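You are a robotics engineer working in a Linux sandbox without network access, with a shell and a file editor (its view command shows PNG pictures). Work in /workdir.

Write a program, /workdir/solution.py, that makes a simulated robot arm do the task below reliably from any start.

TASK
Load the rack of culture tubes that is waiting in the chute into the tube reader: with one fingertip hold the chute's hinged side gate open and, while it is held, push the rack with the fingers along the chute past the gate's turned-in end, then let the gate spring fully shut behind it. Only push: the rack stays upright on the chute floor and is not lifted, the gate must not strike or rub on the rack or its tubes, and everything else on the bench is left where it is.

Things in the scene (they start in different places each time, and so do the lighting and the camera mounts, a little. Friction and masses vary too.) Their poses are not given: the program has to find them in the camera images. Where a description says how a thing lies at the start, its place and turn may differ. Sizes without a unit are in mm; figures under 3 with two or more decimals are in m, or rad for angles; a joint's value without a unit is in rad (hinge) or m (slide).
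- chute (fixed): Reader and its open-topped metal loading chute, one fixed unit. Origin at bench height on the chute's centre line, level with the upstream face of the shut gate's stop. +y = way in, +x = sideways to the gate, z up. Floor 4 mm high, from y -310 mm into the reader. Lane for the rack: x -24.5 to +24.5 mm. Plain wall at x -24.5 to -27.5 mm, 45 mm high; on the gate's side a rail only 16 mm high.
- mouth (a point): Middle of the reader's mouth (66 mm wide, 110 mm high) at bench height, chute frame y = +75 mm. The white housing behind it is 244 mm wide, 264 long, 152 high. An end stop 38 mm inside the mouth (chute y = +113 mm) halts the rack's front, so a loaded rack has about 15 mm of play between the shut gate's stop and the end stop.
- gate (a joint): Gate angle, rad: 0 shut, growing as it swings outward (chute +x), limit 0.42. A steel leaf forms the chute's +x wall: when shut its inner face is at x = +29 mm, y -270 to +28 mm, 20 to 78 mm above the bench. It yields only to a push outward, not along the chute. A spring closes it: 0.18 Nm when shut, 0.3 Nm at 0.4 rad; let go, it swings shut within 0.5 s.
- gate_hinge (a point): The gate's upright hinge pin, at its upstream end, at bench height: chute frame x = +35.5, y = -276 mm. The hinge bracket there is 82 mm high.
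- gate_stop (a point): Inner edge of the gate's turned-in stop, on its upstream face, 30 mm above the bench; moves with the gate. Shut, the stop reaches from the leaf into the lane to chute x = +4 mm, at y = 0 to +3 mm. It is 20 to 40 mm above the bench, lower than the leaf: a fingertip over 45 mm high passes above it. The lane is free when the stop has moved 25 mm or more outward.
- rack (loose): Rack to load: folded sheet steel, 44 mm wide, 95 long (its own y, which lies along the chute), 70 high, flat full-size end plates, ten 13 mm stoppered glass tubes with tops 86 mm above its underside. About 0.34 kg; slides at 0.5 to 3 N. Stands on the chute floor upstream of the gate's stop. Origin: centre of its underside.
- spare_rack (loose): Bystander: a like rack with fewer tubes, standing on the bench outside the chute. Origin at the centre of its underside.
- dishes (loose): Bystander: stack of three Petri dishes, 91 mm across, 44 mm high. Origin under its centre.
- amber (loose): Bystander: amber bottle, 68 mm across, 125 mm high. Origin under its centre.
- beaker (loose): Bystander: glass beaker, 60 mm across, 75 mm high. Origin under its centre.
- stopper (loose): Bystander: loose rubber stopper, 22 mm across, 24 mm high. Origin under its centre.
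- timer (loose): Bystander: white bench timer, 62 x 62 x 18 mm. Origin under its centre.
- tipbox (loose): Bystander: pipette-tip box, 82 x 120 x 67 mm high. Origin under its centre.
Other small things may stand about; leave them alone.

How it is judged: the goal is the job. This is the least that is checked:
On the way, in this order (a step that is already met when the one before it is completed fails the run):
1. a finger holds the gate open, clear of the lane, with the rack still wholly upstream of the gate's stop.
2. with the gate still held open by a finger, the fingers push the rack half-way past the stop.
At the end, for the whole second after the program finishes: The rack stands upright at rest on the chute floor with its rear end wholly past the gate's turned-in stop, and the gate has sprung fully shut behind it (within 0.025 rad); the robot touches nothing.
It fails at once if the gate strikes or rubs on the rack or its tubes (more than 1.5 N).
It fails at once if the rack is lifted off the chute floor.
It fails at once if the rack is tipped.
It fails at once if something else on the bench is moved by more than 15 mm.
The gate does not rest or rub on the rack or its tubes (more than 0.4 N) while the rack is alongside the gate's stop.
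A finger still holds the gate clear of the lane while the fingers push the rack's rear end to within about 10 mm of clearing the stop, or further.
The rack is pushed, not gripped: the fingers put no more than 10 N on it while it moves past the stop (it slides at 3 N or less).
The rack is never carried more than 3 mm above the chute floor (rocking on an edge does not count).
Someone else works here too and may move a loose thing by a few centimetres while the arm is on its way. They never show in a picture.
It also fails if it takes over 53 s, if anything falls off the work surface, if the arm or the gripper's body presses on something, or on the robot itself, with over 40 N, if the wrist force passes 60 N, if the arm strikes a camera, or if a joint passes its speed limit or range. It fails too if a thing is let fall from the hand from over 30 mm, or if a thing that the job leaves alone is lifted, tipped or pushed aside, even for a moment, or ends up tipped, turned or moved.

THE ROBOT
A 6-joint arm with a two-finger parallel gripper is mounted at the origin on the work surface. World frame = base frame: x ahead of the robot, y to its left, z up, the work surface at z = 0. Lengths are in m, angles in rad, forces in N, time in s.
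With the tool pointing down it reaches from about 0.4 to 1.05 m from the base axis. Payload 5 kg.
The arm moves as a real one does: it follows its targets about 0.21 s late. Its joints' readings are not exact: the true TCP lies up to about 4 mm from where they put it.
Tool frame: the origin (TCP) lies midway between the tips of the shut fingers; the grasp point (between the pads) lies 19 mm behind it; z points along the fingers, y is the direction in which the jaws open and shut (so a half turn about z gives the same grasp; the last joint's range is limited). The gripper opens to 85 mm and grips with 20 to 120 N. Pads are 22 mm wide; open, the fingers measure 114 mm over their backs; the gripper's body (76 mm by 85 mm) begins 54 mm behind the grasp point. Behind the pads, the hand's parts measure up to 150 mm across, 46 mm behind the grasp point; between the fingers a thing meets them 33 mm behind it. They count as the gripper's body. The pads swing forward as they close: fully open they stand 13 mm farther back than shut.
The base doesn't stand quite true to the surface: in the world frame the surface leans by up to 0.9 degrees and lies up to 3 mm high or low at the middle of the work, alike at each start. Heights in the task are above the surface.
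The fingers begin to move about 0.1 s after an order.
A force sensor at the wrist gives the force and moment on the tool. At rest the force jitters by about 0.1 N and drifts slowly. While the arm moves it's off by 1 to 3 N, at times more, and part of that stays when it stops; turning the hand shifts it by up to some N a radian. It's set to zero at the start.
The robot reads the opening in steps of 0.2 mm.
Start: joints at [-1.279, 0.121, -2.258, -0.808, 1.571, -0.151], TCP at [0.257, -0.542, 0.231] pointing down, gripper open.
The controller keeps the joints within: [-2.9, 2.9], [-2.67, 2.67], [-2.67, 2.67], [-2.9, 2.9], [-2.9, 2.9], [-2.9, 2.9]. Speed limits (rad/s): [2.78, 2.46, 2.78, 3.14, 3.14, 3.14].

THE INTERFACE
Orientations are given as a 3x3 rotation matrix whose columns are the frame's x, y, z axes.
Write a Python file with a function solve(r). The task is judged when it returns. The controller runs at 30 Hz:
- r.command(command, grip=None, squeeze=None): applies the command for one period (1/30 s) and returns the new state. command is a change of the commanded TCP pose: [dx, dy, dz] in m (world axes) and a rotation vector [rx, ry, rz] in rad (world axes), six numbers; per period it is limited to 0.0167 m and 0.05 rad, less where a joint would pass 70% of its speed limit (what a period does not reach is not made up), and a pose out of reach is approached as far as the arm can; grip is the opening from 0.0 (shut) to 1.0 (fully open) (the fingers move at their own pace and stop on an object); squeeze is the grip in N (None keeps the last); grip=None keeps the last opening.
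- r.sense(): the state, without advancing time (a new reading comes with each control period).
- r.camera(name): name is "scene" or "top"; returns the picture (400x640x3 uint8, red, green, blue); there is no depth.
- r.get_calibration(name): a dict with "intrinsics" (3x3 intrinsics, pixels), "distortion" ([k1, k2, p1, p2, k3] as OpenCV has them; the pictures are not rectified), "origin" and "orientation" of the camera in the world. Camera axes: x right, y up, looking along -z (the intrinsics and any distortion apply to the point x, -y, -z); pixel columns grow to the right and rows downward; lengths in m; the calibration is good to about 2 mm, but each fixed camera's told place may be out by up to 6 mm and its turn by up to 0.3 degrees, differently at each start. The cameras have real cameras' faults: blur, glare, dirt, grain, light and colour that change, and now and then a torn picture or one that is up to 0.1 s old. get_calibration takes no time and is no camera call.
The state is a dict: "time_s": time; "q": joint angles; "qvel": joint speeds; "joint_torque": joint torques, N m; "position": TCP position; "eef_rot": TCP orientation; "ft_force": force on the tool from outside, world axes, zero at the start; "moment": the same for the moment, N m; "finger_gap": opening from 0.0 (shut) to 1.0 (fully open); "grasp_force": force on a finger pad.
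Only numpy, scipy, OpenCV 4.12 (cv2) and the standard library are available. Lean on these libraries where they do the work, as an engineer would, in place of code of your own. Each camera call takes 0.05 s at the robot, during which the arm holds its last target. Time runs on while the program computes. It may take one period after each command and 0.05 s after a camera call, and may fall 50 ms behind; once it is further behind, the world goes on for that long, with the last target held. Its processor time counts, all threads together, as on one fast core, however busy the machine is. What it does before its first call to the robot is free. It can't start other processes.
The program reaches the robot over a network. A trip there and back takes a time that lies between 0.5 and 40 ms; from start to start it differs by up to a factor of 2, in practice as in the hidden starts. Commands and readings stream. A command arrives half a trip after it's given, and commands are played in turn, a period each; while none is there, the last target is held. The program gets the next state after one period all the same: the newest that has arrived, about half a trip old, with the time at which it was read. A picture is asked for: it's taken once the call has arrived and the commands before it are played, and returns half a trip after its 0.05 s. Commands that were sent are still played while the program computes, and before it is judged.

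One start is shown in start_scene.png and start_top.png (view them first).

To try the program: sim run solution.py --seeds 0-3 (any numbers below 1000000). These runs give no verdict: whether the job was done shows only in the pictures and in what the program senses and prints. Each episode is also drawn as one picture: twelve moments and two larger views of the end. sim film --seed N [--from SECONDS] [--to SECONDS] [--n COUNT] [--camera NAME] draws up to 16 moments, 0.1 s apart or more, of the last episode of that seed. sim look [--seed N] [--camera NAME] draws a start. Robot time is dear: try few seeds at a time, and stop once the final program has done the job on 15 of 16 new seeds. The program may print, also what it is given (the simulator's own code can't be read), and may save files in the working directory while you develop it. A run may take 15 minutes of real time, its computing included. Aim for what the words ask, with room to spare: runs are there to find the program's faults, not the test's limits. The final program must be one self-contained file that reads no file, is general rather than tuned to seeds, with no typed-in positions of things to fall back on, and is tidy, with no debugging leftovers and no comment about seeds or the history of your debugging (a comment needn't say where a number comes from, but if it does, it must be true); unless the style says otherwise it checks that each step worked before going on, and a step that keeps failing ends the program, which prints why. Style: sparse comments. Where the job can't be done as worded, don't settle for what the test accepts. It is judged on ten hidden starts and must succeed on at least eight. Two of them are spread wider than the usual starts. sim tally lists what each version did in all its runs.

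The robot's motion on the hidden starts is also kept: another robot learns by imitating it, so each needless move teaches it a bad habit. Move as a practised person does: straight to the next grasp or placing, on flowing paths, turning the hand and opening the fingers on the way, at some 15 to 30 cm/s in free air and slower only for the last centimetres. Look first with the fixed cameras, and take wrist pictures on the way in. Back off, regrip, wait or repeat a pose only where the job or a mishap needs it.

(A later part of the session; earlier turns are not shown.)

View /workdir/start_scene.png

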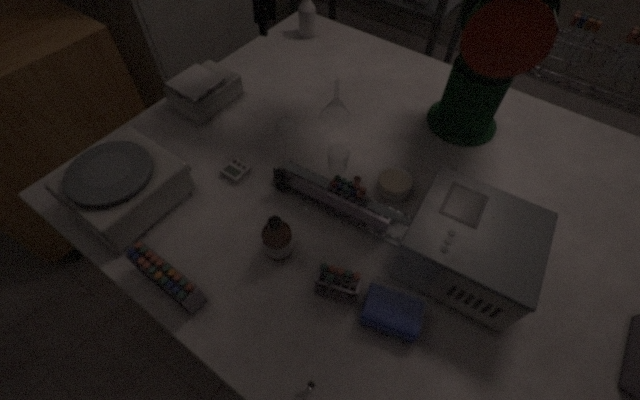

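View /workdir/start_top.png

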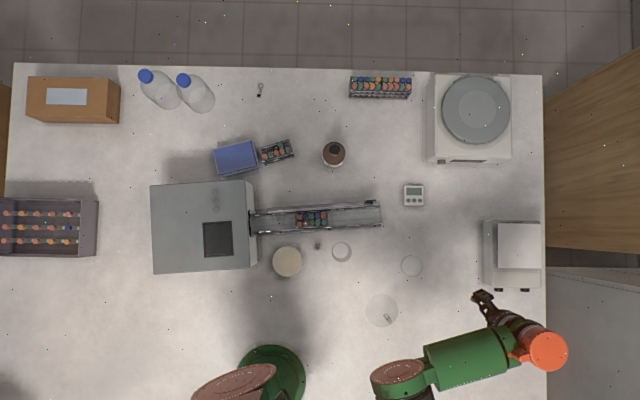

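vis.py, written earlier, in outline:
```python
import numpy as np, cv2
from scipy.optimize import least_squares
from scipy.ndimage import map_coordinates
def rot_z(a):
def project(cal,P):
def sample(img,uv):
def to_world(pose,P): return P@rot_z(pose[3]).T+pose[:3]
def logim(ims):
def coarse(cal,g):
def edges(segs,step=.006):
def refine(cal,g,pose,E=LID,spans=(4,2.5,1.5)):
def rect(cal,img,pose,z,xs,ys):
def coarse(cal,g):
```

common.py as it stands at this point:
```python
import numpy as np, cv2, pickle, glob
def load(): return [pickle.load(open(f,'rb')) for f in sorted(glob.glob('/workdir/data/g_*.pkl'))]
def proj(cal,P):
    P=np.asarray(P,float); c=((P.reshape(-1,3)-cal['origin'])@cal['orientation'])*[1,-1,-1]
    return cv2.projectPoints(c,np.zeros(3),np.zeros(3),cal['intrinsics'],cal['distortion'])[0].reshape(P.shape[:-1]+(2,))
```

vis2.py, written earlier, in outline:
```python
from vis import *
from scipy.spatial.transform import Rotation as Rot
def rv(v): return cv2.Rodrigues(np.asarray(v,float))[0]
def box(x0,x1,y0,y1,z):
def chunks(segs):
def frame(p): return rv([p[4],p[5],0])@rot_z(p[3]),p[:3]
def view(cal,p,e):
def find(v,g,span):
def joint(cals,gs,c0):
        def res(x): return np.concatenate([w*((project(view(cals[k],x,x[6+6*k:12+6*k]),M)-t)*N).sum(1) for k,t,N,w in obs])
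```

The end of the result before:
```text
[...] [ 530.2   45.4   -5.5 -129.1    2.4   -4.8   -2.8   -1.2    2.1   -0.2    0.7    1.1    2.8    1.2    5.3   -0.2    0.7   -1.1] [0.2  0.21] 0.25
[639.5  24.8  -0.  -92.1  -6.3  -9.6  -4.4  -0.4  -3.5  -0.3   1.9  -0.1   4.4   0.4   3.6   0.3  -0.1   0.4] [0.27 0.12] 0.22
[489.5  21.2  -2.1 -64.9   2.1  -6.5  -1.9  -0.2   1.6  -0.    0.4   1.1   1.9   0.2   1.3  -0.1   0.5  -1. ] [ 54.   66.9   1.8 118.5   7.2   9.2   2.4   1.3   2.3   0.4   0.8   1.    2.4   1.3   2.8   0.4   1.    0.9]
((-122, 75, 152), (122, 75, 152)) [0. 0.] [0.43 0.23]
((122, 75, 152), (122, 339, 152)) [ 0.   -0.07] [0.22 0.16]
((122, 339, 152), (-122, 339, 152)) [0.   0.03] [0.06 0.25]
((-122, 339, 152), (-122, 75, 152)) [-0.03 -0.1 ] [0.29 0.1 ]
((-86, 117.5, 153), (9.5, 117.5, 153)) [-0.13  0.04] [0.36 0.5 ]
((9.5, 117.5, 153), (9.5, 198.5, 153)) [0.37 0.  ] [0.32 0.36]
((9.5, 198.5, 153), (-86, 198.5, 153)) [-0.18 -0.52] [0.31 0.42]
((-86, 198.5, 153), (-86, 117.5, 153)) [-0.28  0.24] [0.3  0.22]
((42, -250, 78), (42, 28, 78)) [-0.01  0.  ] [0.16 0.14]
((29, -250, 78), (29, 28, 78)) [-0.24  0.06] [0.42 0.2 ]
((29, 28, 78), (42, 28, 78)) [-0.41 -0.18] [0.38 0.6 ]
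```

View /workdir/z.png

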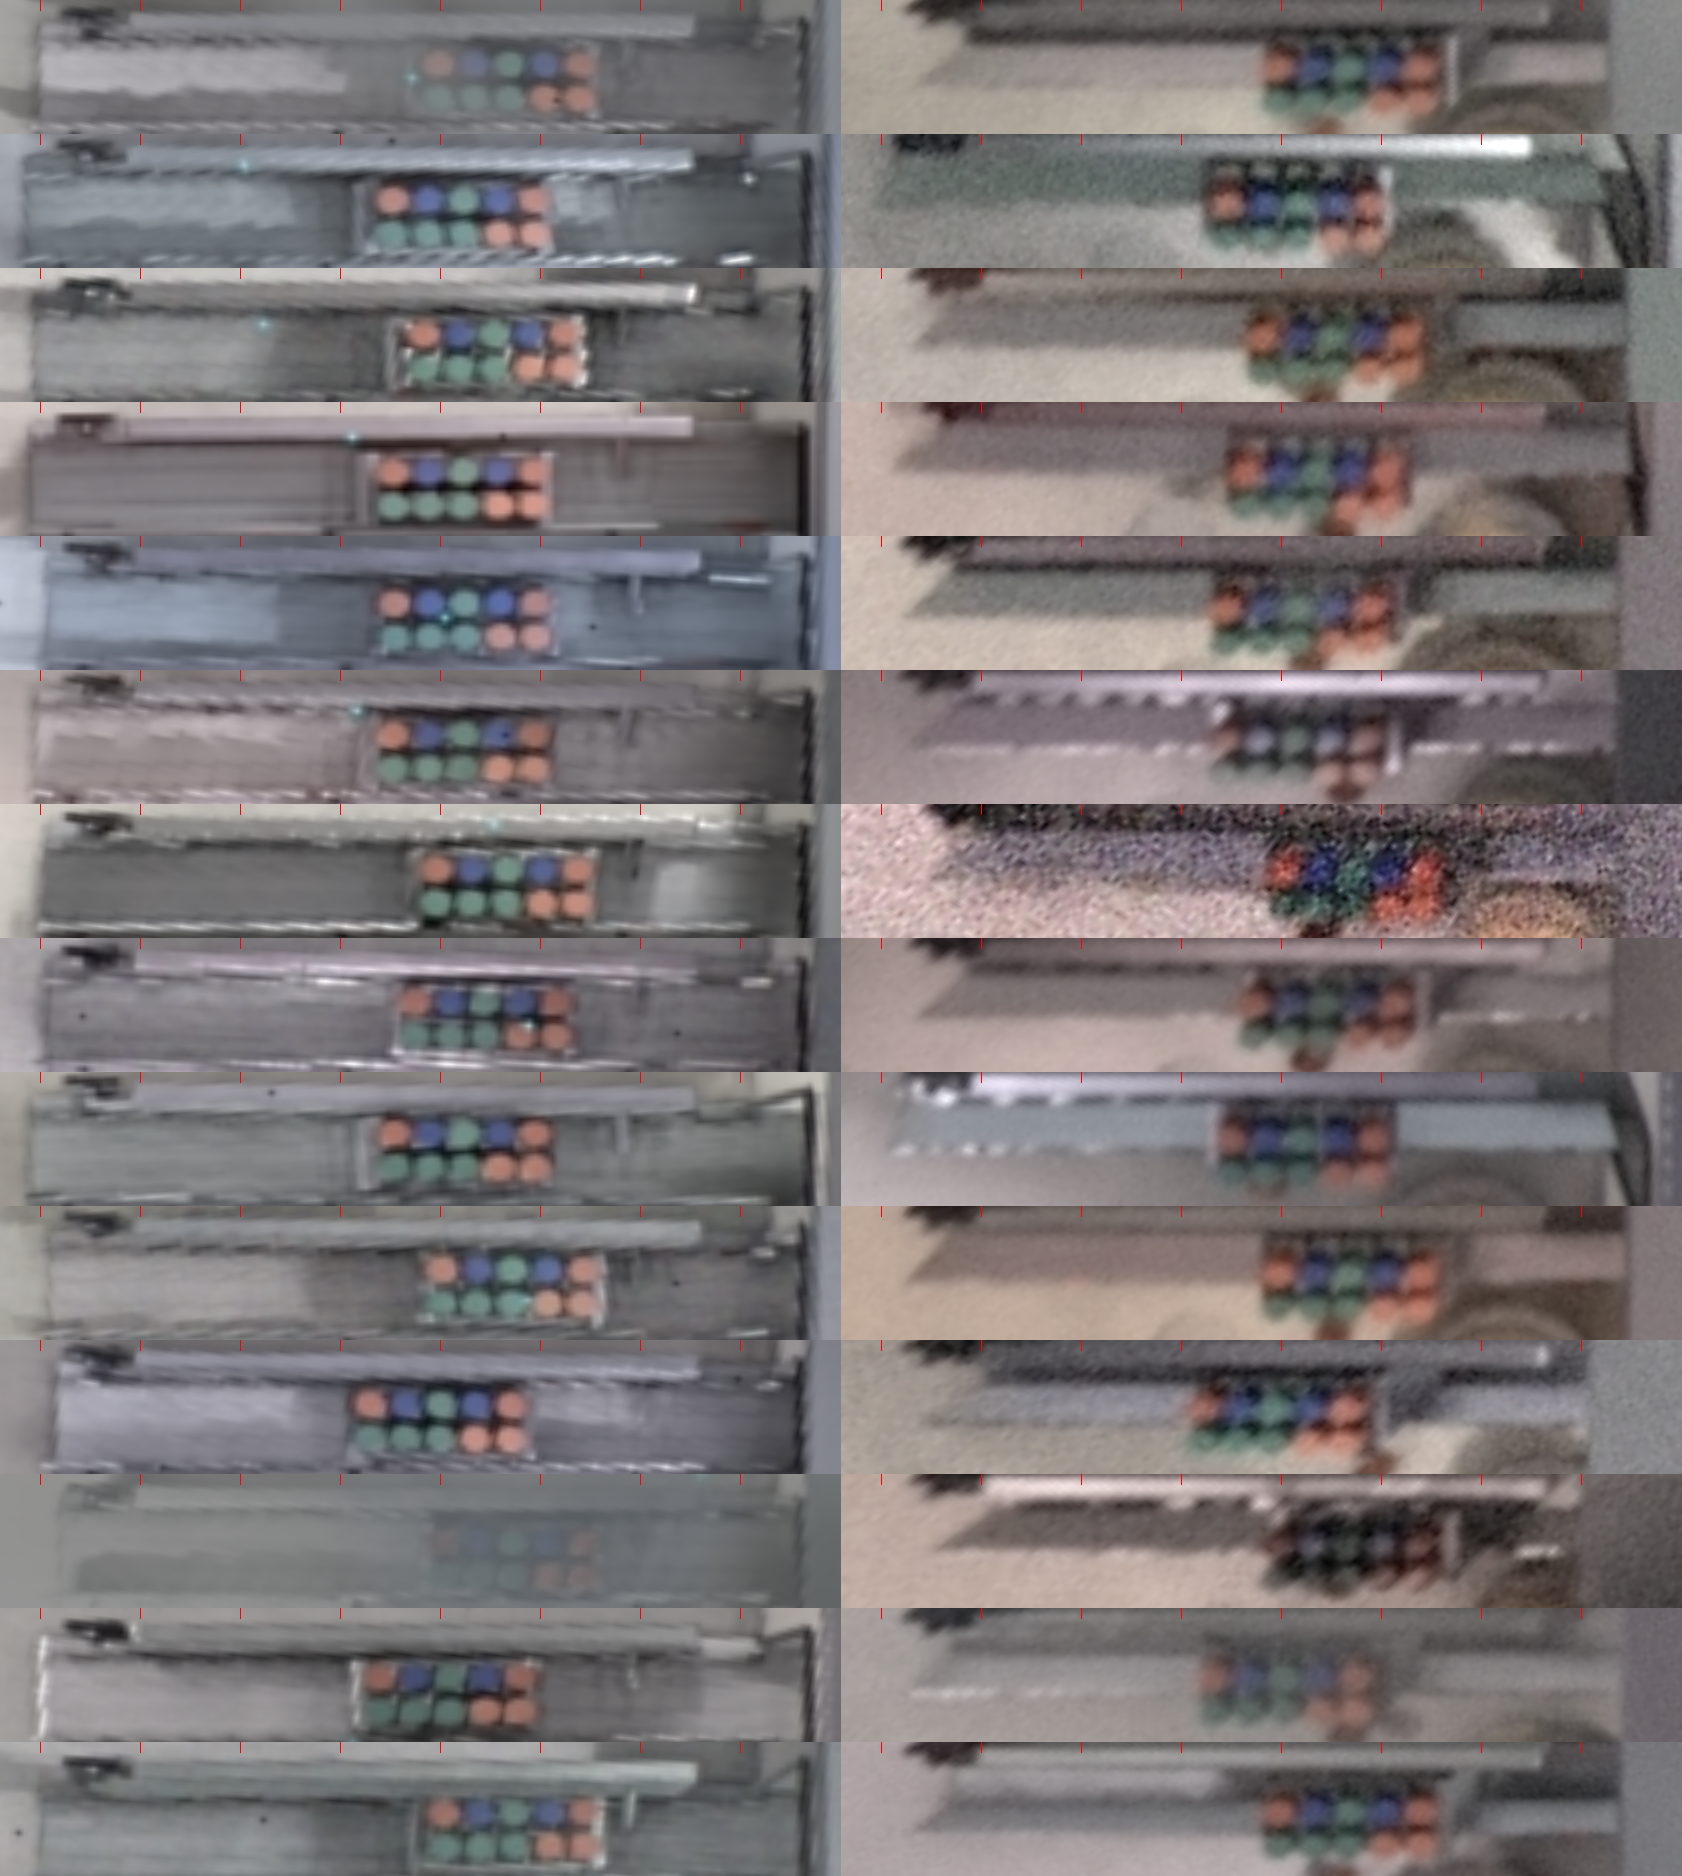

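```bash
cd /workdir; cat > rec.py <<'E'

_solve=solve
def solve(r):
    import pickle,time
    L={'s':[],'im':[],'cal':{c:r.get_calibration(c) for c in('top','scene')},'dbg':DBG}
    class P:
        def command(s,c,grip=None,squeeze=None):
            st=r.command(c,grip,squeeze);L['s'].append(dict(st,cmd=np.array(c),grip=grip));return st
        def sense(s): return r.sense()
        def camera(s,n):
            im=r.camera(n);L['im'].append((n,im,r.sense()));return im
        def get_calibration(s,n): return r.get_calibration(n)
    try: _solve(P())
    finally: pickle.dump(L,open('/workdir/data/r_%.4f_%.4f.pkl'%tuple(L['cal']['top']['origin'][:2]),'wb'))
E
cat > draft.py <<'E'
DBG={}
def caps(v,img):
    ys=np.arange(-.26,.06,.001);Y,X=np.meshgrid(ys,[.0103,-.0103])
    im=cv2.GaussianBlur(img.astype(np.float32),(0,0),1.)
    s=sample(im,project(v,np.dstack([X,Y,X*0+.088])));c=s/(s.sum(2,keepdims=True)+20);c-=np.median(c,(0,1))
    m=np.sqrt(np.linalg.norm(c,axis=2)).sum(0);k=np.zeros(71);k[[0,18,35,53,70]]=1
    return ys[np.convolve(m,k,'same').argmax()]
def solve(r):
    cals=[r.get_calibration(c) for c in('top','scene')]
    ims=[[r.camera(c) for _ in range(3)] for c in('top','scene')];gs=[logim(i) for i in ims]
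    x,_,_=joint(cals,gs,coarse(cals[0],gs[0])[0,1:]);R,o=frame(x);DBG['x']=x
    v=view(cals[0],x,x[6:12]);yr=caps(v,np.median(ims[0],0));print(x[:6],yr)
    s=r.sense();cur=[s['position'].copy(),s['eef_rot'].copy()]
    def go(p,Rt=None,gap=None):
        d=o+R@p-cur[0];w=np.zeros(3) if Rt is None else Rot.from_matrix(Rt@cur[1].T).as_rotvec()
        cur[0]=cur[0]+d;cur[1]=rv(w)@cur[1]
        return r.command(np.r_[d,w],None if gap is None else gap/.085,20)
    mj=lambda t:t**3*(10-15*t+6*t*t)
    p0=R.T@(cur[0]-o);R0=cur[1].copy();Rt=R@np.diag([1,-1,-1])@rot_z(-np.pi/2)
    if Rt[:,0]@R0[:,0]<0:Rt=Rt@rot_z(np.pi)
    w=Rot.from_matrix(Rt@R0.T).as_rotvec();y0=yr-.0475-.011-.025
    p1=np.array([0,y0,.12]);c1=np.array([0,y0,.23])
    for i in range(1,91):
        t=mj(i/90);go((1-t)**2*p0+2*t*(1-t)*c1+t*t*p1,rv(w*t)@R0,0)
    def snap():
        for _ in range(12):go(R.T@(cur[0]-o))
        r.camera('top');r.camera('scene')
    snap();print('moved',caps(v,r.camera('top'))-yr)
    for i in range(1,31):go(p1-[0,0,.064*mj(i/30)])
    snap()
    def hold(y,th):
        back=.029+th*(y-.011+.276);gap=max(0,back-.005-.011)
        return np.array([back-.011-gap/2,y,.056-(.0565-np.sqrt(.0568**2-(gap/2-.0054)**2))]),gap
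    a=np.array([0,y0,.056]);b,g=hold(y0,.16)
    for i in range(1,61):go(a+(b-a)*i/60,None,g*i/60)
    snap()
    for ya,yb in((y0,-.11),(-.11,-.025)):
        for i in range(1,61):
            p,g=hold(ya+(yb-ya)*mj(i/60),.16);s=go(p,None,g)
        snap()
    F=[];y=-.025
    while y<.025:
        y+=.0004;p,g=hold(y,.16);s=go(p,None,g);F.append(-(R.T@s['ft_force'])[1])
        if len(F)>20 and F[-1]>np.median(F[10:20])+3:print('touch',y,R.T@(s['position']-o));break
    snap()
    y-=.004;b,g=hold(y,.16);a=np.array([0,y,.056])
    for i in range(10):go(b)
    for i in range(1,31):t=mj(i/30);go(b+(a-b)*t,None,g*(1-t))
    snap()
    for i in range(1,41):go(a+np.array([0,-.03,.12])*mj(i/40))
    snap()
E
cat vis.py vis2.py draft.py rec.py | grep -v '^from vis' > dev.py; time sim run dev.py --seeds 0; ls data
```

```text
seed 0: ran (21.57 s, 0.17 s of it while the program computed)
  peaks (forces smoothed over 0.04 s; joint_speed as a share of its limit): {'wrist_N': 26.25, 'joint_speed': 0.33}
  printed:
    [ 0.49748511  0.01413303 -0.00141253 -0.19427192  0.00460808 -0.00375413] -0.06499999999999984
    moved -0.08500000000000008
    touch 0.009800000000000012 [0.03337585 0.00695974 0.05154881]
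seed 0 drawn, picture: /workdir/pics/film_15_0.png
1 run
X.pkl
g_1799220447546803118.pkl
g_1799220448022859014.pkl
g_1799220495007945109.pkl
g_1799220495054894289.pkl
g_1799220500334666276.pkl
g_1799220501041664838.pkl
g_1799220544920402778.pkl
g_1799220546610442473.pkl
g_1799220550314774168.pkl
g_1799220552500177355.pkl
g_1799220598332071502.pkl
g_1799220598882147529.pkl
g_1799220600576958597.pkl
g_1799220603646126600.pkl
poses.pkl
r_0.4515_-0.1497.pkl

real	1m50.374s
user	0m0.064s
sys	0m0.021s
```

View /workdir/pics/film_15_0.png

```bash
cd /workdir; cat > t3.py <<'E'
from common import *; from vis2 import *
np.set_printoptions(suppress=True,linewidth=200)
L=pickle.load(open('data/r_0.4515_-0.1497.pkl','rb'));x=L['dbg']['x'];R,o=frame(x)
for i,s in enumerate(L['s']):
    if i%6==0 and i>60 or 500<i<520: print(i,round(s['time_s'],2),(R.T@(s['position']-o)*1e3).round(1),(R.T@s['ft_force']).round(2),round(s['finger_gap']*85,1),s['grip'] and round(s['grip']*85,1),s['q'].round(2) if i%60==0 else '')
out=[]
for cam,sl in(('top',np.s_[130:310,170:410]),('scene',np.s_[80:260,230:470])):
    ims=[cv2.resize(cv2.convertScaleAbs(im[sl][:,:,::-1],alpha=1 if cam=='top' else 2),None,fx=2,fy=2,interpolation=cv2.INTER_CUBIC) for n,im,s in L['im'][6:] if n==cam]
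    if cam=='top':del ims[1]
    out+=[cv2.hconcat(ims[:4]),cv2.hconcat(ims[4:8])]
cv2.imwrite('z.png',cv2.vconcat(out))
E
python3 t3.py
```

View /workdir/z.png

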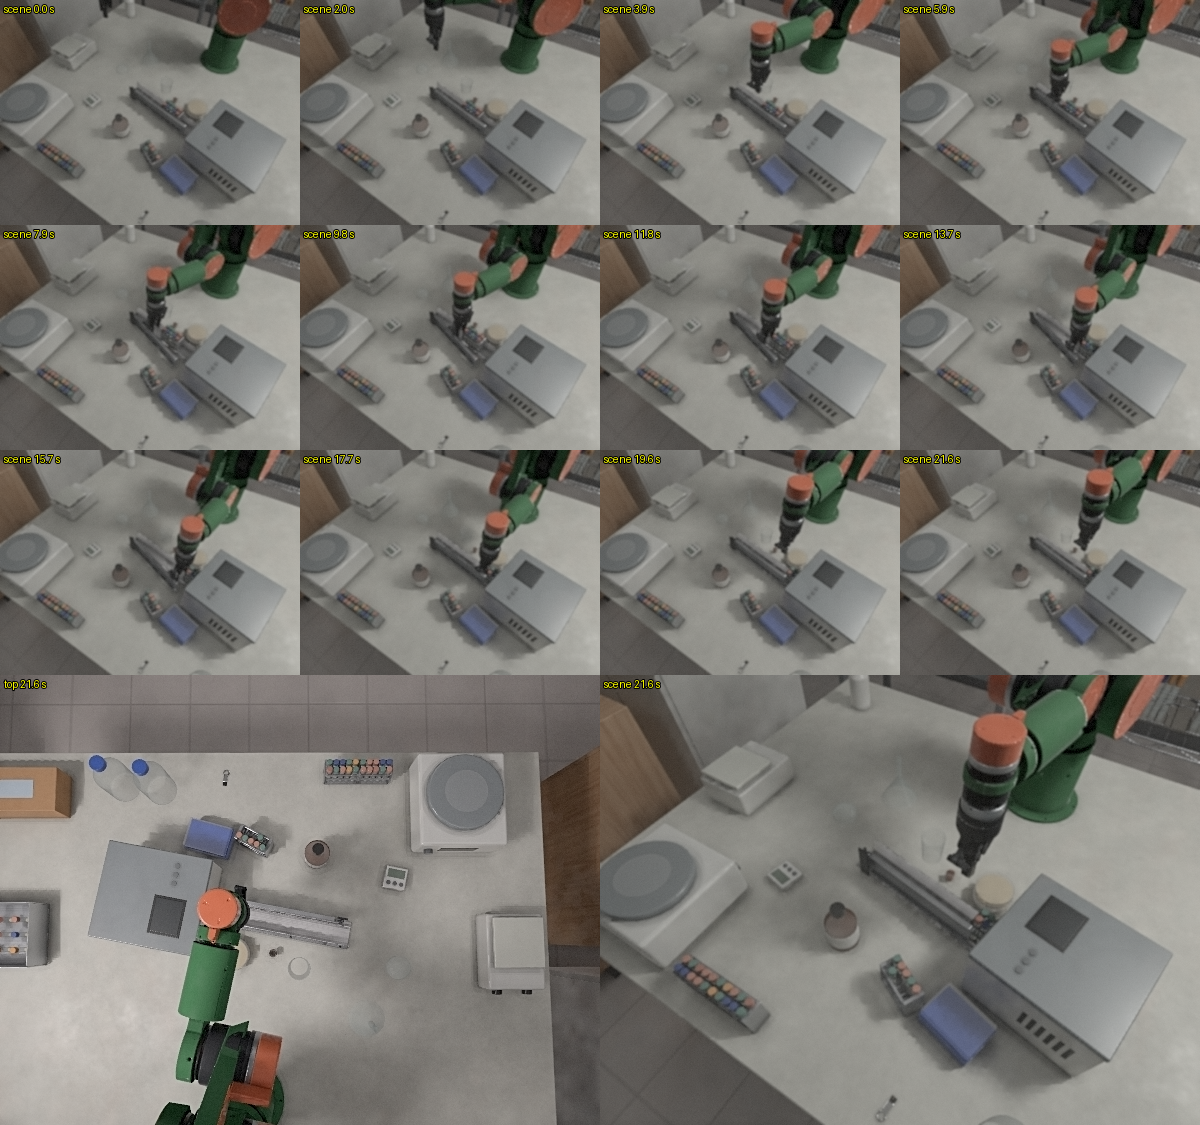

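```text
66 2.73 [  -5.2 -166.9  161.5] [ 4.7   0.02 -1.06] 0.0 0.0 
72 2.93 [  -2.  -154.5  145.2] [ 4.72 -0.63  0.11] 0.0 0.0 
78 3.13 [  -0.8 -149.7  132.4] [ 4.78 -1.31 -0.05] 0.0 0.0 
84 3.33 [  -0.8 -148.8  123.9] [ 5.23 -1.68 -0.26] 0.0 0.0 
90 3.53 [  -0.6 -148.6  120.8] [ 5.15 -1.33 -0.1 ] 0.0 None 
96 3.73 [  -0.1 -148.6  120.6] [ 5.05 -1.48  0.04] 0.0 None 
102 4.11 [  -0.  -148.5  120.1] [ 5.05 -1.41  0.18] 0.0 None 
108 4.31 [   0.2 -148.6  120. ] [ 5.12 -1.44 -0.01] 0.0 None 
114 4.51 [   1.5 -148.9  115.9] [ 5.38 -1.5   0.47] 0.0 None 
120 4.71 [   0.8 -148.7   97.1] [ 5.01 -2.24  0.75] 0.0 None [-0.46  0.39 -2.6  -1.42  1.58  1.3 ]
126 4.91 [  -0.9 -148.3   72.5] [ 5.91 -1.64  0.14] 0.0 None 
132 5.11 [  -2.4 -148.    56. ] [ 4.61 -1.75 -0.7 ] 0.0 None 
138 5.31 [  -0.2 -148.5   56.4] [ 5.42 -1.83 -0.31] 0.0 None 
144 5.62 [   0.9 -148.7   57.5] [ 4.94 -1.4   0.18] 0.0 0.5 
150 5.83 [   0.8 -148.6   56.5] [ 5.2  -1.65  0.16] 2.0 3.7 
156 6.03 [   2.7 -148.6   56.2] [ 5.17 -1.37  0.32] 5.1 6.9 
162 6.22 [   4.6 -148.6   56.1] [ 4.94 -1.8   0.06] 8.4 10.0 
168 6.42 [   6.5 -148.5   55.8] [ 4.82 -1.61 -0.17] 11.5 13.2 
174 6.62 [   8.6 -148.5   55.8] [ 3.46 -1.2   0.6 ] 14.6 16.3 
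180 6.83 [  10.6 -148.5   55.6] [ 3.56 -0.12  0.77] 17.8 19.5 [-0.46  0.57 -2.55 -1.56  1.58  1.31]
186 7.03 [  12.7 -148.5   55.6] [ 3.58 -0.13 -0.24] 20.9 22.7 
192 7.22 [  14.7 -148.5   55.5] [ 3.5  -0.7  -1.35] 24.2 25.8 
198 7.42 [  16.9 -148.5   55.4] [ 3.12 -1.87 -1.47] 27.3 29.0 
204 7.62 [  19.1 -148.6   55.5] [ 3.2  -2.34 -1.34] 30.4 None 
210 7.83 [  20.7 -148.6   55.5] [ 3.02 -2.62 -0.87] 31.7 None 
216 8.14 [  20.8 -148.5   55.4] [ 3.17 -2.48  1.48] 31.7 31.6 
222 8.34 [  20.8 -148.5   55.4] [ 2.9  -2.68  1.35] 31.7 31.7 
228 8.54 [  21.  -147.9   55.4] [ 3.11 -2.91  0.08] 31.9 32.1 
234 8.74 [  21.1 -145.7   55.3] [ 3.46 -2.92  0.34] 32.4 32.8 
240 8.94 [  21.3 -141.3   55.1] [ 3.06 -3.24  0.03] 33.1 33.8 [-0.44  0.58 -2.53 -1.54  1.58  1.33]
246 9.14 [  21.9 -135.2   55.1] [ 3.59 -2.83  0.44] 34.2 34.9 
252 9.34 [  22.4 -128.3   55. ] [ 3.76 -2.58  0.08] 35.3 36.0 
258 9.54 [  23.  -121.6   54.9] [ 3.66 -3.22 -0.95] 36.4 36.9 
264 9.74 [  23.6 -116.    54.9] [ 3.5  -3.4  -0.54] 37.2 37.5 
270 9.94 [  23.9 -112.3   54.9] [ 3.47 -3.3   0.2 ] 37.7 37.8 
276 10.14 [  24.  -110.6   54.8] [ 3.52 -3.48  1.07] 37.7 None 
282 10.34 [  24.  -110.3   54.8] [ 3.72 -3.81  1.55] 37.7 None 
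288 10.66 [  24.  -110.1   54.7] [ 3.91 -3.8   1.9 ] 37.7 37.8 
294 10.86 [  23.9 -110.    54.7] [ 3.7  -3.9   1.63] 37.9 38.0 
300 11.06 [  23.9 -108.7   54.6] [ 3.79 -3.85  1.17] 38.2 38.8 [-0.37  0.58 -2.52 -1.54  1.58  1.39]
306 11.26 [  24.4 -103.7   54.5] [ 3.34 -3.94 -0.17] 39.3 40.3 
312 11.46 [ 25.2 -94.2  54.3] [ 3.94 -3.64 -0.86] 41.3 42.5 
318 11.66 [ 26.3 -80.8  54.1] [ 3.78 -3.82  0.25] 43.7 45.0 
324 11.86 [ 27.6 -65.4  53.7] [ 3.08 -3.9  -0.02] 46.3 47.5 
330 12.06 [ 28.8 -50.4  53.3] [ 3.71 -2.61 -0.76] 48.4 49.5 
336 12.26 [ 29.8 -38.   53. ] [ 3.78 -2.16 -0.24] 50.1 50.8 
342 12.46 [ 30.4 -29.8  52.8] [ 3.66 -2.74  0.43] 51.2 51.3 
348 12.66 [ 30.7 -26.1  52.7] [ 4.35 -3.14  1.18] 51.4 None 
354 12.86 [ 30.8 -25.4  52.6] [ 4.17 -3.32  1.39] 51.4 None 
360 13.18 [ 30.7 -25.1  52.6] [ 4.28 -3.25  1.57] 51.4 51.5 [-0.21  0.59 -2.49 -1.51  1.58  1.56]
366 13.38 [ 30.7 -24.5  52.5] [ 4.22 -3.43  1.19] 51.5 51.8 
372 13.58 [ 30.9 -22.3  52.5] [ 4.08 -3.22  0.96] 52.1 52.2 
378 13.78 [ 31.1 -19.9  52.4] [ 4.18 -3.25  0.94] 52.5 52.6 
384 13.98 [ 31.3 -17.5  52.3] [ 3.85 -3.19  0.95] 52.8 53.0 
390 14.18 [ 31.5 -15.1  52.3] [ 4.08 -2.96  0.37] 53.2 53.4 
396 14.38 [ 31.7 -12.7  52.2] [ 4.27 -3.33 -0.06] 53.5 53.8 
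402 14.58 [ 31.9 -10.3  52.1] [ 4.31 -2.93 -0.52] 53.9 54.2 
408 14.78 [32.1 -7.9 52. ] [ 4.16 -2.9  -0.22] 54.3 54.5 
414 14.98 [32.3 -5.5 51.9] [ 3.97 -2.89 -0.72] 54.6 54.9 
420 15.18 [32.5 -3.2 51.9] [ 4.03 -2.74 -0.5 ] 55.0 55.3 [-0.17  0.59 -2.48 -1.5   1.58  1.6 ]
426 15.38 [32.7 -0.8 51.8] [ 4.26 -3.22 -0.46] 55.6 55.7 
432 15.58 [32.9  1.6 51.7] [ 4.31 -3.3  -0.53] 55.9 56.1 
438 15.78 [33.1  4.  51.6] [ 4.54 -2.65 -0.54] 56.3 56.5 
444 15.98 [33.3  6.4 51.6] [ 4.3  -2.74 -0.5 ] 56.6 56.8 
450 16.18 [33.9  7.1 51.6] [  7.92 -22.74  -0.45] 56.8 None 
456 16.38 [34.1  7.2 51.6] [  8.1  -27.47  -0.06] 56.8 None 
462 16.7 [34.2  7.1 51.6] [  7.31 -20.23  -0.61] 57.0 None 
468 16.9 [34.4  6.9 51.7] [ 4.78 -0.61  0.01] 57.0 None 
474 17.1 [33.3  6.3 51.3] [ 4.63 -0.68  1.1 ] 55.9 53.1 
480 17.3 [30.9  5.9 51.6] [ 4.35 -0.85  0.6 ] 47.7 38.4 [-0.15  0.59 -2.47 -1.5   1.58  1.62]
486 17.5 [22.5  5.5 52.9] [ 4.85 -0.67  0.04] 29.5 17.9 
492 17.7 [11.   5.2 54.5] [ 4.38 -1.87 -0.38] 10.0 3.3 
498 17.9 [ 2.8  5.6 55.6] [ 5.15 -1.09  0.02] 0.5 0.0 
501 18.0 [ 1.1  5.7 55.8] [ 5.04 -1.3   0.22] 0.0 None 
502 18.03 [ 0.9  5.7 55.9] [ 5.24 -1.56  0.32] 0.0 None 
503 18.07 [ 0.7  5.7 55.9] [ 5.28 -1.27  0.39] 0.0 None 
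504 18.1 [ 0.7  5.7 56. ] [ 5.35 -1.58  0.22] 0.0 None 
505 18.13 [ 0.6  5.7 56. ] [ 5.31 -1.49  0.36] 0.0 None 
506 18.17 [ 0.6  5.7 56. ] [ 5.44 -1.39  0.23] 0.0 None 
507 18.2 [ 0.5  5.7 56. ] [ 5.42 -1.56  0.14] 0.0 None 
508 18.23 [ 0.5  5.7 56. ] [ 5.42 -1.74  0.24] 0.0 None 
509 18.27 [ 0.4  5.7 56. ] [ 5.4  -1.49  0.15] 0.0 None 
510 18.3 [ 0.3  5.7 56. ] [ 5.68 -1.55  0.3 ] 0.0 None 
511 18.46 [ 0.1  5.7 56. ] [ 5.36 -1.6   0.23] 0.0 None 
512 18.49 [ 0.1  5.7 56. ] [ 5.46 -1.58  0.28] 0.0 None 
513 18.52 [ 0.1  5.7 56. ] [ 5.41 -1.63  0.35] 0.0 None 
514 18.56 [ 0.1  5.7 56. ] [ 5.24 -1.64  0.36] 0.0 None 
515 18.59 [ 0.1  5.7 56.1] [ 5.31 -1.54  0.39] 0.0 None 
516 18.62 [ 0.1  5.7 56.2] [ 5.27 -1.45 -0.15] 0.0 None 
517 18.66 [ 0.2  5.7 56.3] [ 5.56 -1.53 -0.01] 0.0 None 
518 18.69 [ 0.1  5.7 56.5] [ 5.33 -1.53  0.13] 0.0 None 
519 18.73 [-0.1  5.7 56.7] [ 5.31 -1.45  0.08] 0.0 None 
522 18.82 [-1.   5.3 58.6] [ 4.99 -0.56 -0.35] 0.0 None 
528 19.02 [-1.3  1.1 74.2] [ 4.83 -1.83 -0.51] 0.0 None 
534 19.23 [ -0.5  -5.8 103.1] [ 4.12 -1.29  0.8 ] 0.0 None 
540 19.43 [  0.9 -13.8 137.4] [ 5.29 -1.29 -0.18] 0.0 None [-0.19  0.22 -2.58 -1.23  1.58  1.58]
546 19.62 [  0.  -20.2 163.8] [ 4.95 -0.96  0.34] 0.0 None 
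552 19.82 [  0.4 -23.3 176.3] [ 4.97 -1.73  0.42] 0.0 None 
558 20.02 [ -0.7 -24.  174.5] [ 5.12 -1.53  0.09] 0.0 None
```

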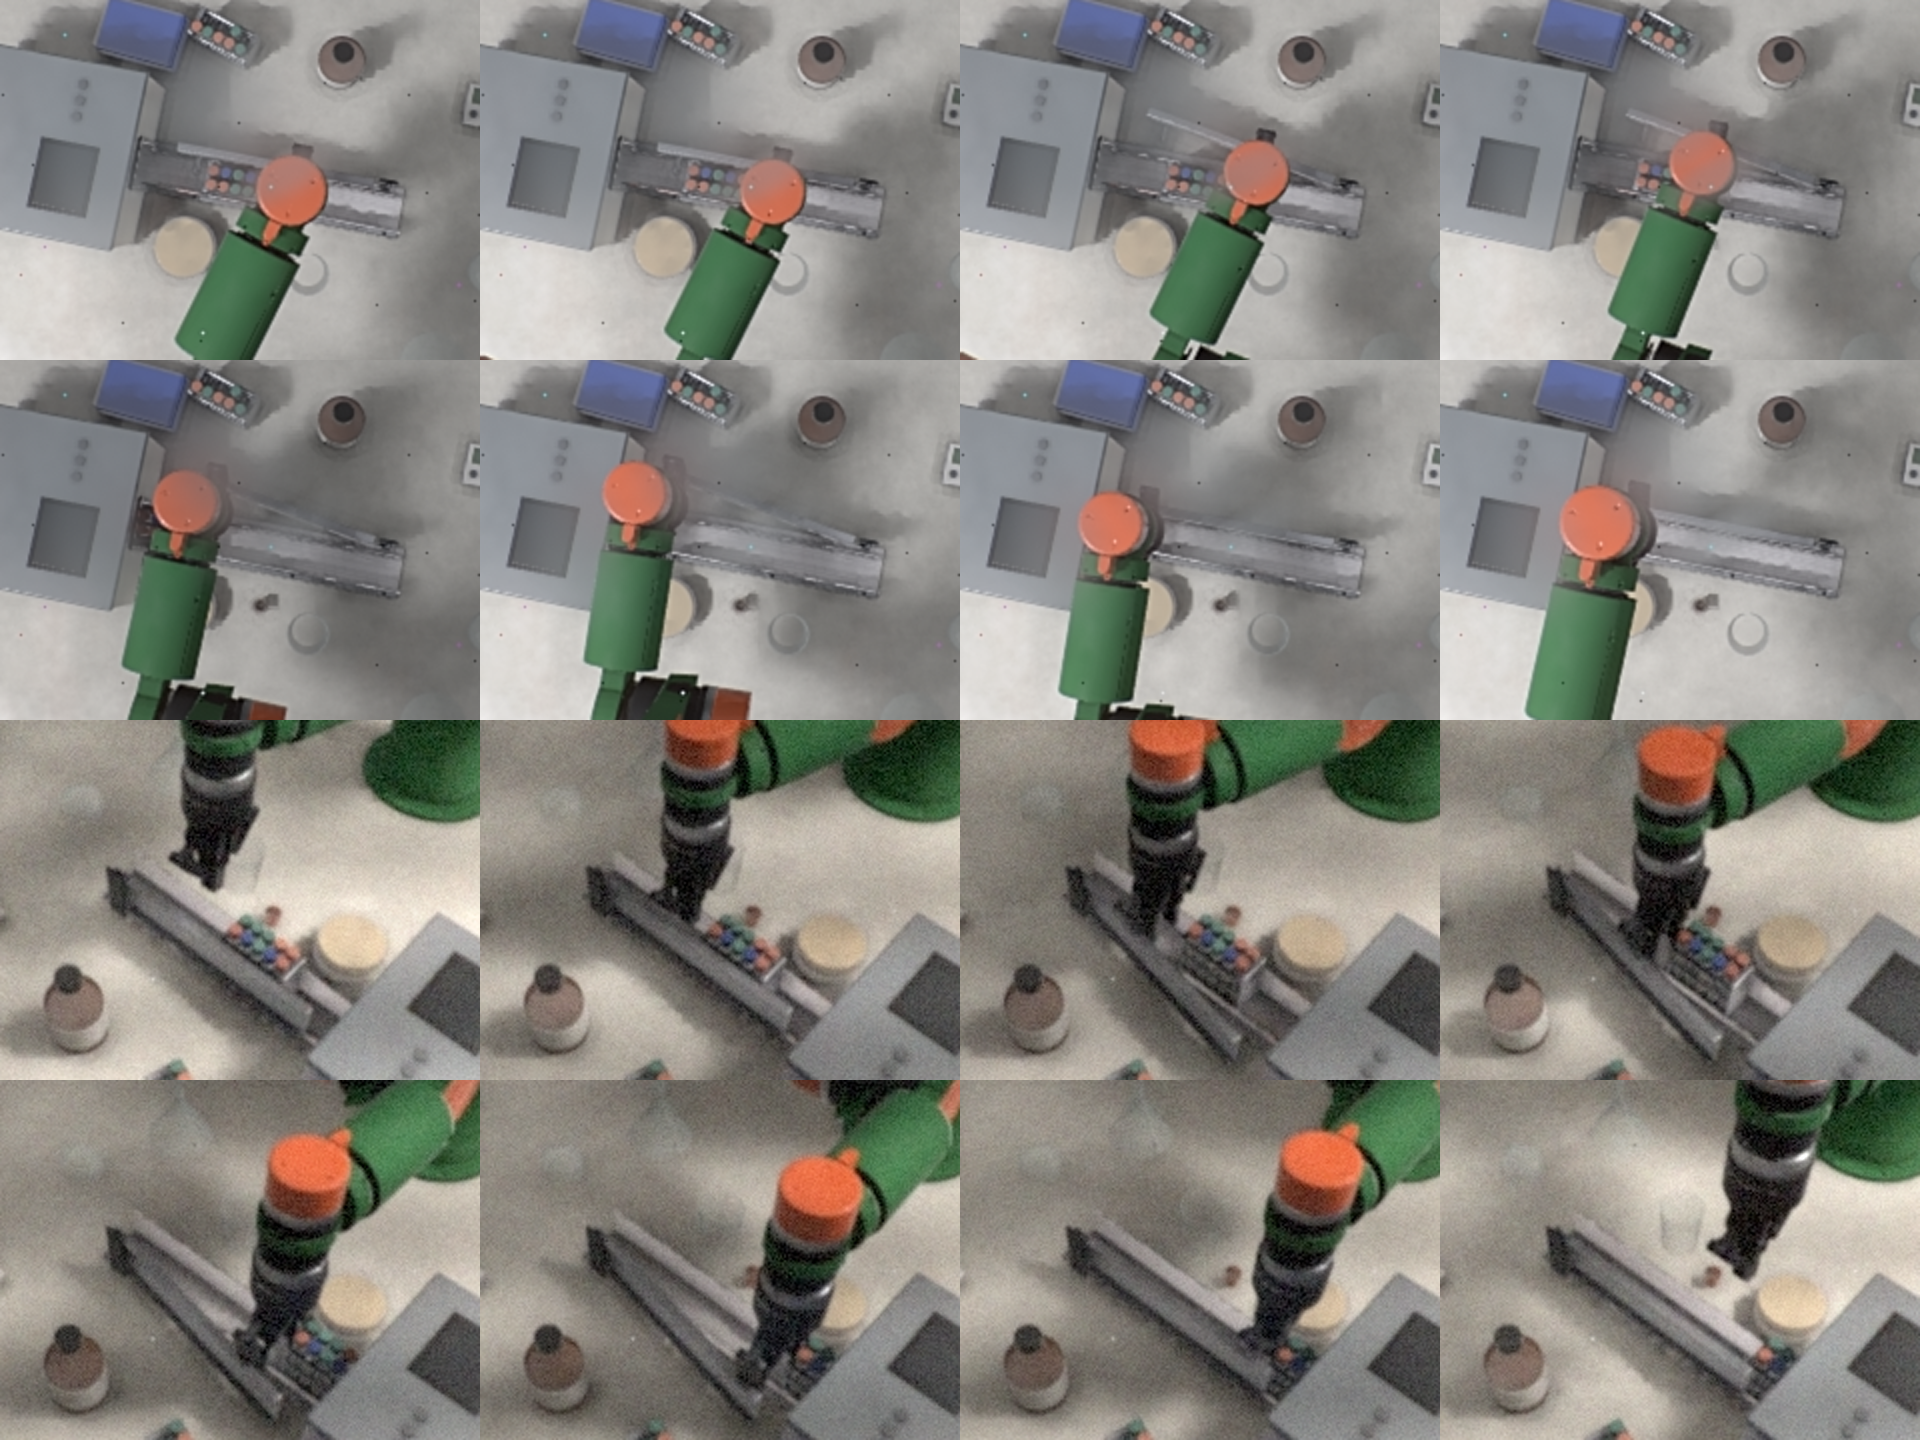

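```bash
cd /workdir; cat > t4.py <<'E'
from common import *; from vis2 import *
np.set_printoptions(suppress=True,linewidth=200)
L=pickle.load(open('data/r_0.4515_-0.1497.pkl','rb'))
Q=np.array([s['q'] for s in L['s']]);P=np.array([s['position'] for s in L['s']]);Z=np.array([s['eef_rot'][:,2] for s in L['s']])
c,s=np.cos(Q[:,0]),np.sin(Q[:,0]);rad=P[:,0]*c+P[:,1]*s;lat=-P[:,0]*s+P[:,1]*c
print(lat.mean(),lat.std(),(Q[:,1]-Q[:,2]+Q[:,3])[::50])
a=Q[:,1];b=Q[:,1]-Q[:,2]
A=np.block([[np.c_[np.sin(a),np.sin(b),a*0+1,a*0]],[np.c_[np.cos(a),np.cos(b),a*0,a*0+1]]]);k,res,*_=np.linalg.lstsq(A,np.r_[rad,P[:,2]]);print(k,np.sqrt(res/len(A)))
for z in(.05,.08,.1,.12,.16,.2,.25):
    dd=k[0]**2+k[1]**2+2*k[0]*k[1]*np.cos(2.66);print(z,np.hypot(np.sqrt(dd-(z-k[3])**2)+k[2],lat.mean()))
for x in pickle.load(open('data/X.pkl','rb')):
    R,o=frame(x);print([round(np.hypot(*(o+R@[0,y,0])[:2]),3) for y in(-.18,-.1,0)])
ims=[im for n,im,s in L['im'][6:] if n=='scene']
cv2.imwrite('z.png',cv2.hconcat([cv2.resize(np.uint8(255*(i/255.)**.5*1.3).clip(0,255)[:,:,::-1],None,fx=6,fy=6,interpolation=cv2.INTER_CUBIC) for i in(ims[0][90:200,285:385],ims[3][120:230,300:400],ims[7][90:200,330:430])]))
E
python3 t4.py; sim film --seed 0 --camera wrist --n 4
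```

View /workdir/z.png

```text
0.09134671556877563 0.00041685067379823966 [1.571013   1.56372117 1.56840988 1.56816947 1.56944517 1.5694594  1.56916127 1.56792487 1.56805841 1.56723823 1.56807971 1.56008654]
[0.41552447 0.41353762 0.25805965 0.11846898] [0.00053068]
0.05 0.452855525708598
0.08 0.4611400401058516
0.1 0.46399658373071917
0.12 0.4648383625137196
0.16 0.46052002539107295
0.2 0.44760806433637396
0.25 0.41584160494261296
[np.float64(0.49), np.float64(0.486), np.float64(0.498)]
[np.float64(0.452), np.float64(0.432), np.float64(0.427)]
[np.float64(0.472), np.float64(0.477), np.float64(0.503)]
[np.float64(0.451), np.float64(0.436), np.float64(0.436)]
[np.float64(0.495), np.float64(0.481), np.float64(0.481)]
[np.float64(0.464), np.float64(0.466), np.float64(0.487)]
[np.float64(0.464), np.float64(0.448), np.float64(0.448)]
[np.float64(0.534), np.float64(0.51), np.float64(0.496)]
[np.float64(0.536), np.float64(0.526), np.float64(0.53)]
[np.float64(0.545), np.float64(0.512), np.float64(0.486)]
[np.float64(0.561), np.float64(0.538), np.float64(0.526)]
[np.float64(0.477), np.float64(0.451), np.float64(0.436)]
[np.float64(0.524), np.float64(0.52), np.float64(0.532)]
[np.float64(0.642), np.float64(0.635), np.float64(0.64)]
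refused: cameras: scene, top
```

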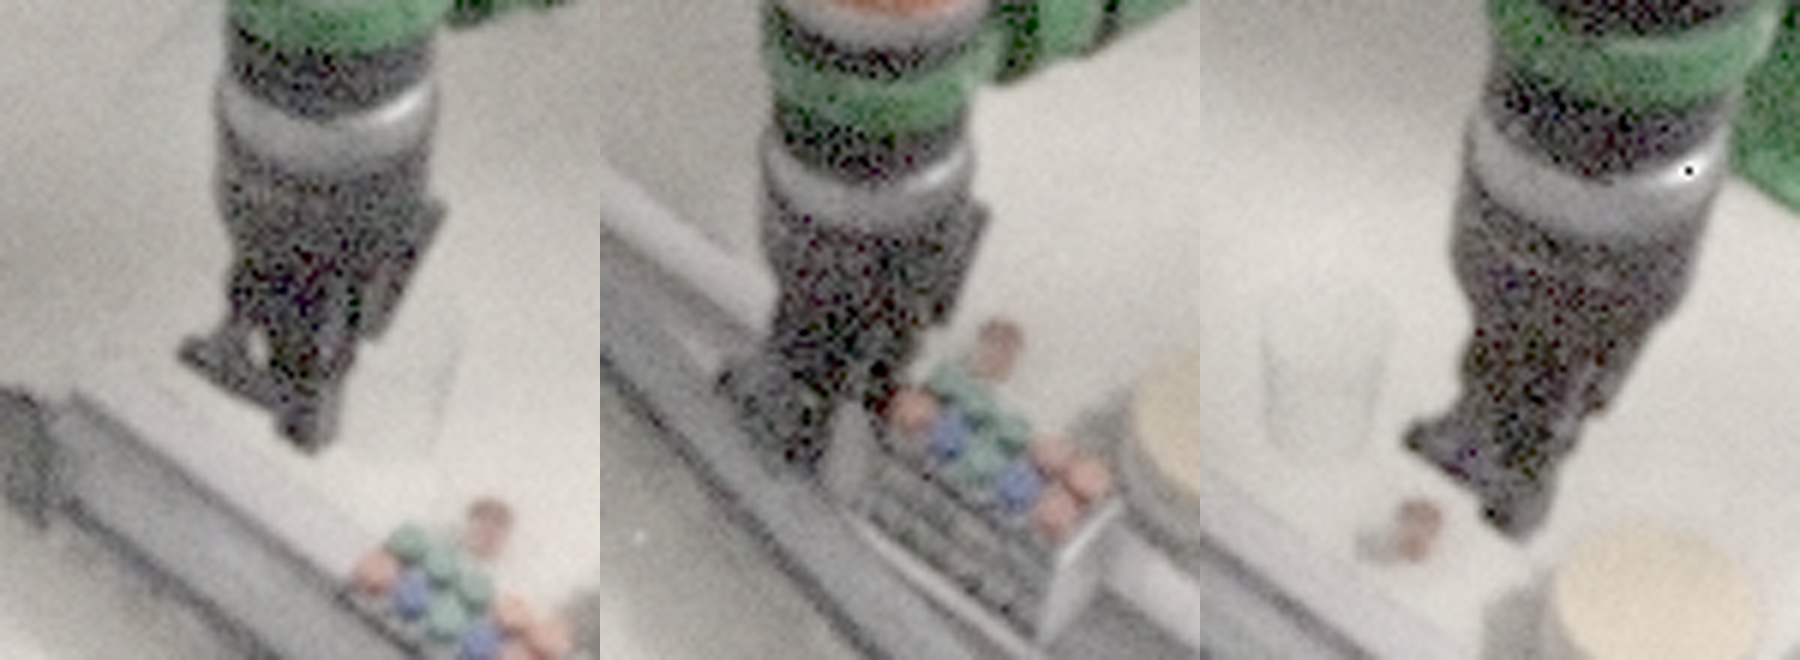

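```bash
cd /workdir; cat > t5.py <<'E'
from common import *; from vis2 import *
D=load();X=pickle.load(open('data/X.pkl','rb'));rows=[]
for k,cam in enumerate(('top','scene')):
  row=[]
  for i in(1,3,6,7):
    d,x=D[i],X[i];v=view(d['cal'][cam],x,x[6+6*k:12+6*k]);uv=project(v,C.mean(1));c=project(v,np.array([0,.17,.15])).astype(int);h,f=((60,4) if k==0 else (120,2))
    im=np.mean(d[cam],0)[c[1]-h:c[1]+h,c[0]-h:c[0]+h,::-1];im=cv2.resize(np.clip(im/im.mean()*130,0,255).astype(np.uint8),None,fx=f*1.,fy=f*1.,interpolation=cv2.INTER_CUBIC)
    for p in uv:cv2.circle(im,tuple(np.round((p-c+h+.5)*f-.5).astype(int)),1,(0,0,255),-1)
    row.append(im)
  rows.append(cv2.hconcat(row))
cv2.imwrite('z.png',cv2.vconcat(rows))
E
python3 t5.py
```

View /workdir/z.png

```text
Traceback (most recent call last):
  File "/workdir/t5.py", line 11, in <module>
    cv2.imwrite('z.png',cv2.vconcat(rows))
                        ~~~~~~~~~~~^^^^^^
cv2.error: OpenCV(4.12.0) /io/opencv/modules/core/src/matrix_operations.cpp:109: error: (-215:Assertion failed) src[i].dims <= 2 && src[i].cols == src[0].cols && src[i].type() == src[0].type() in function 'vconcat'
```

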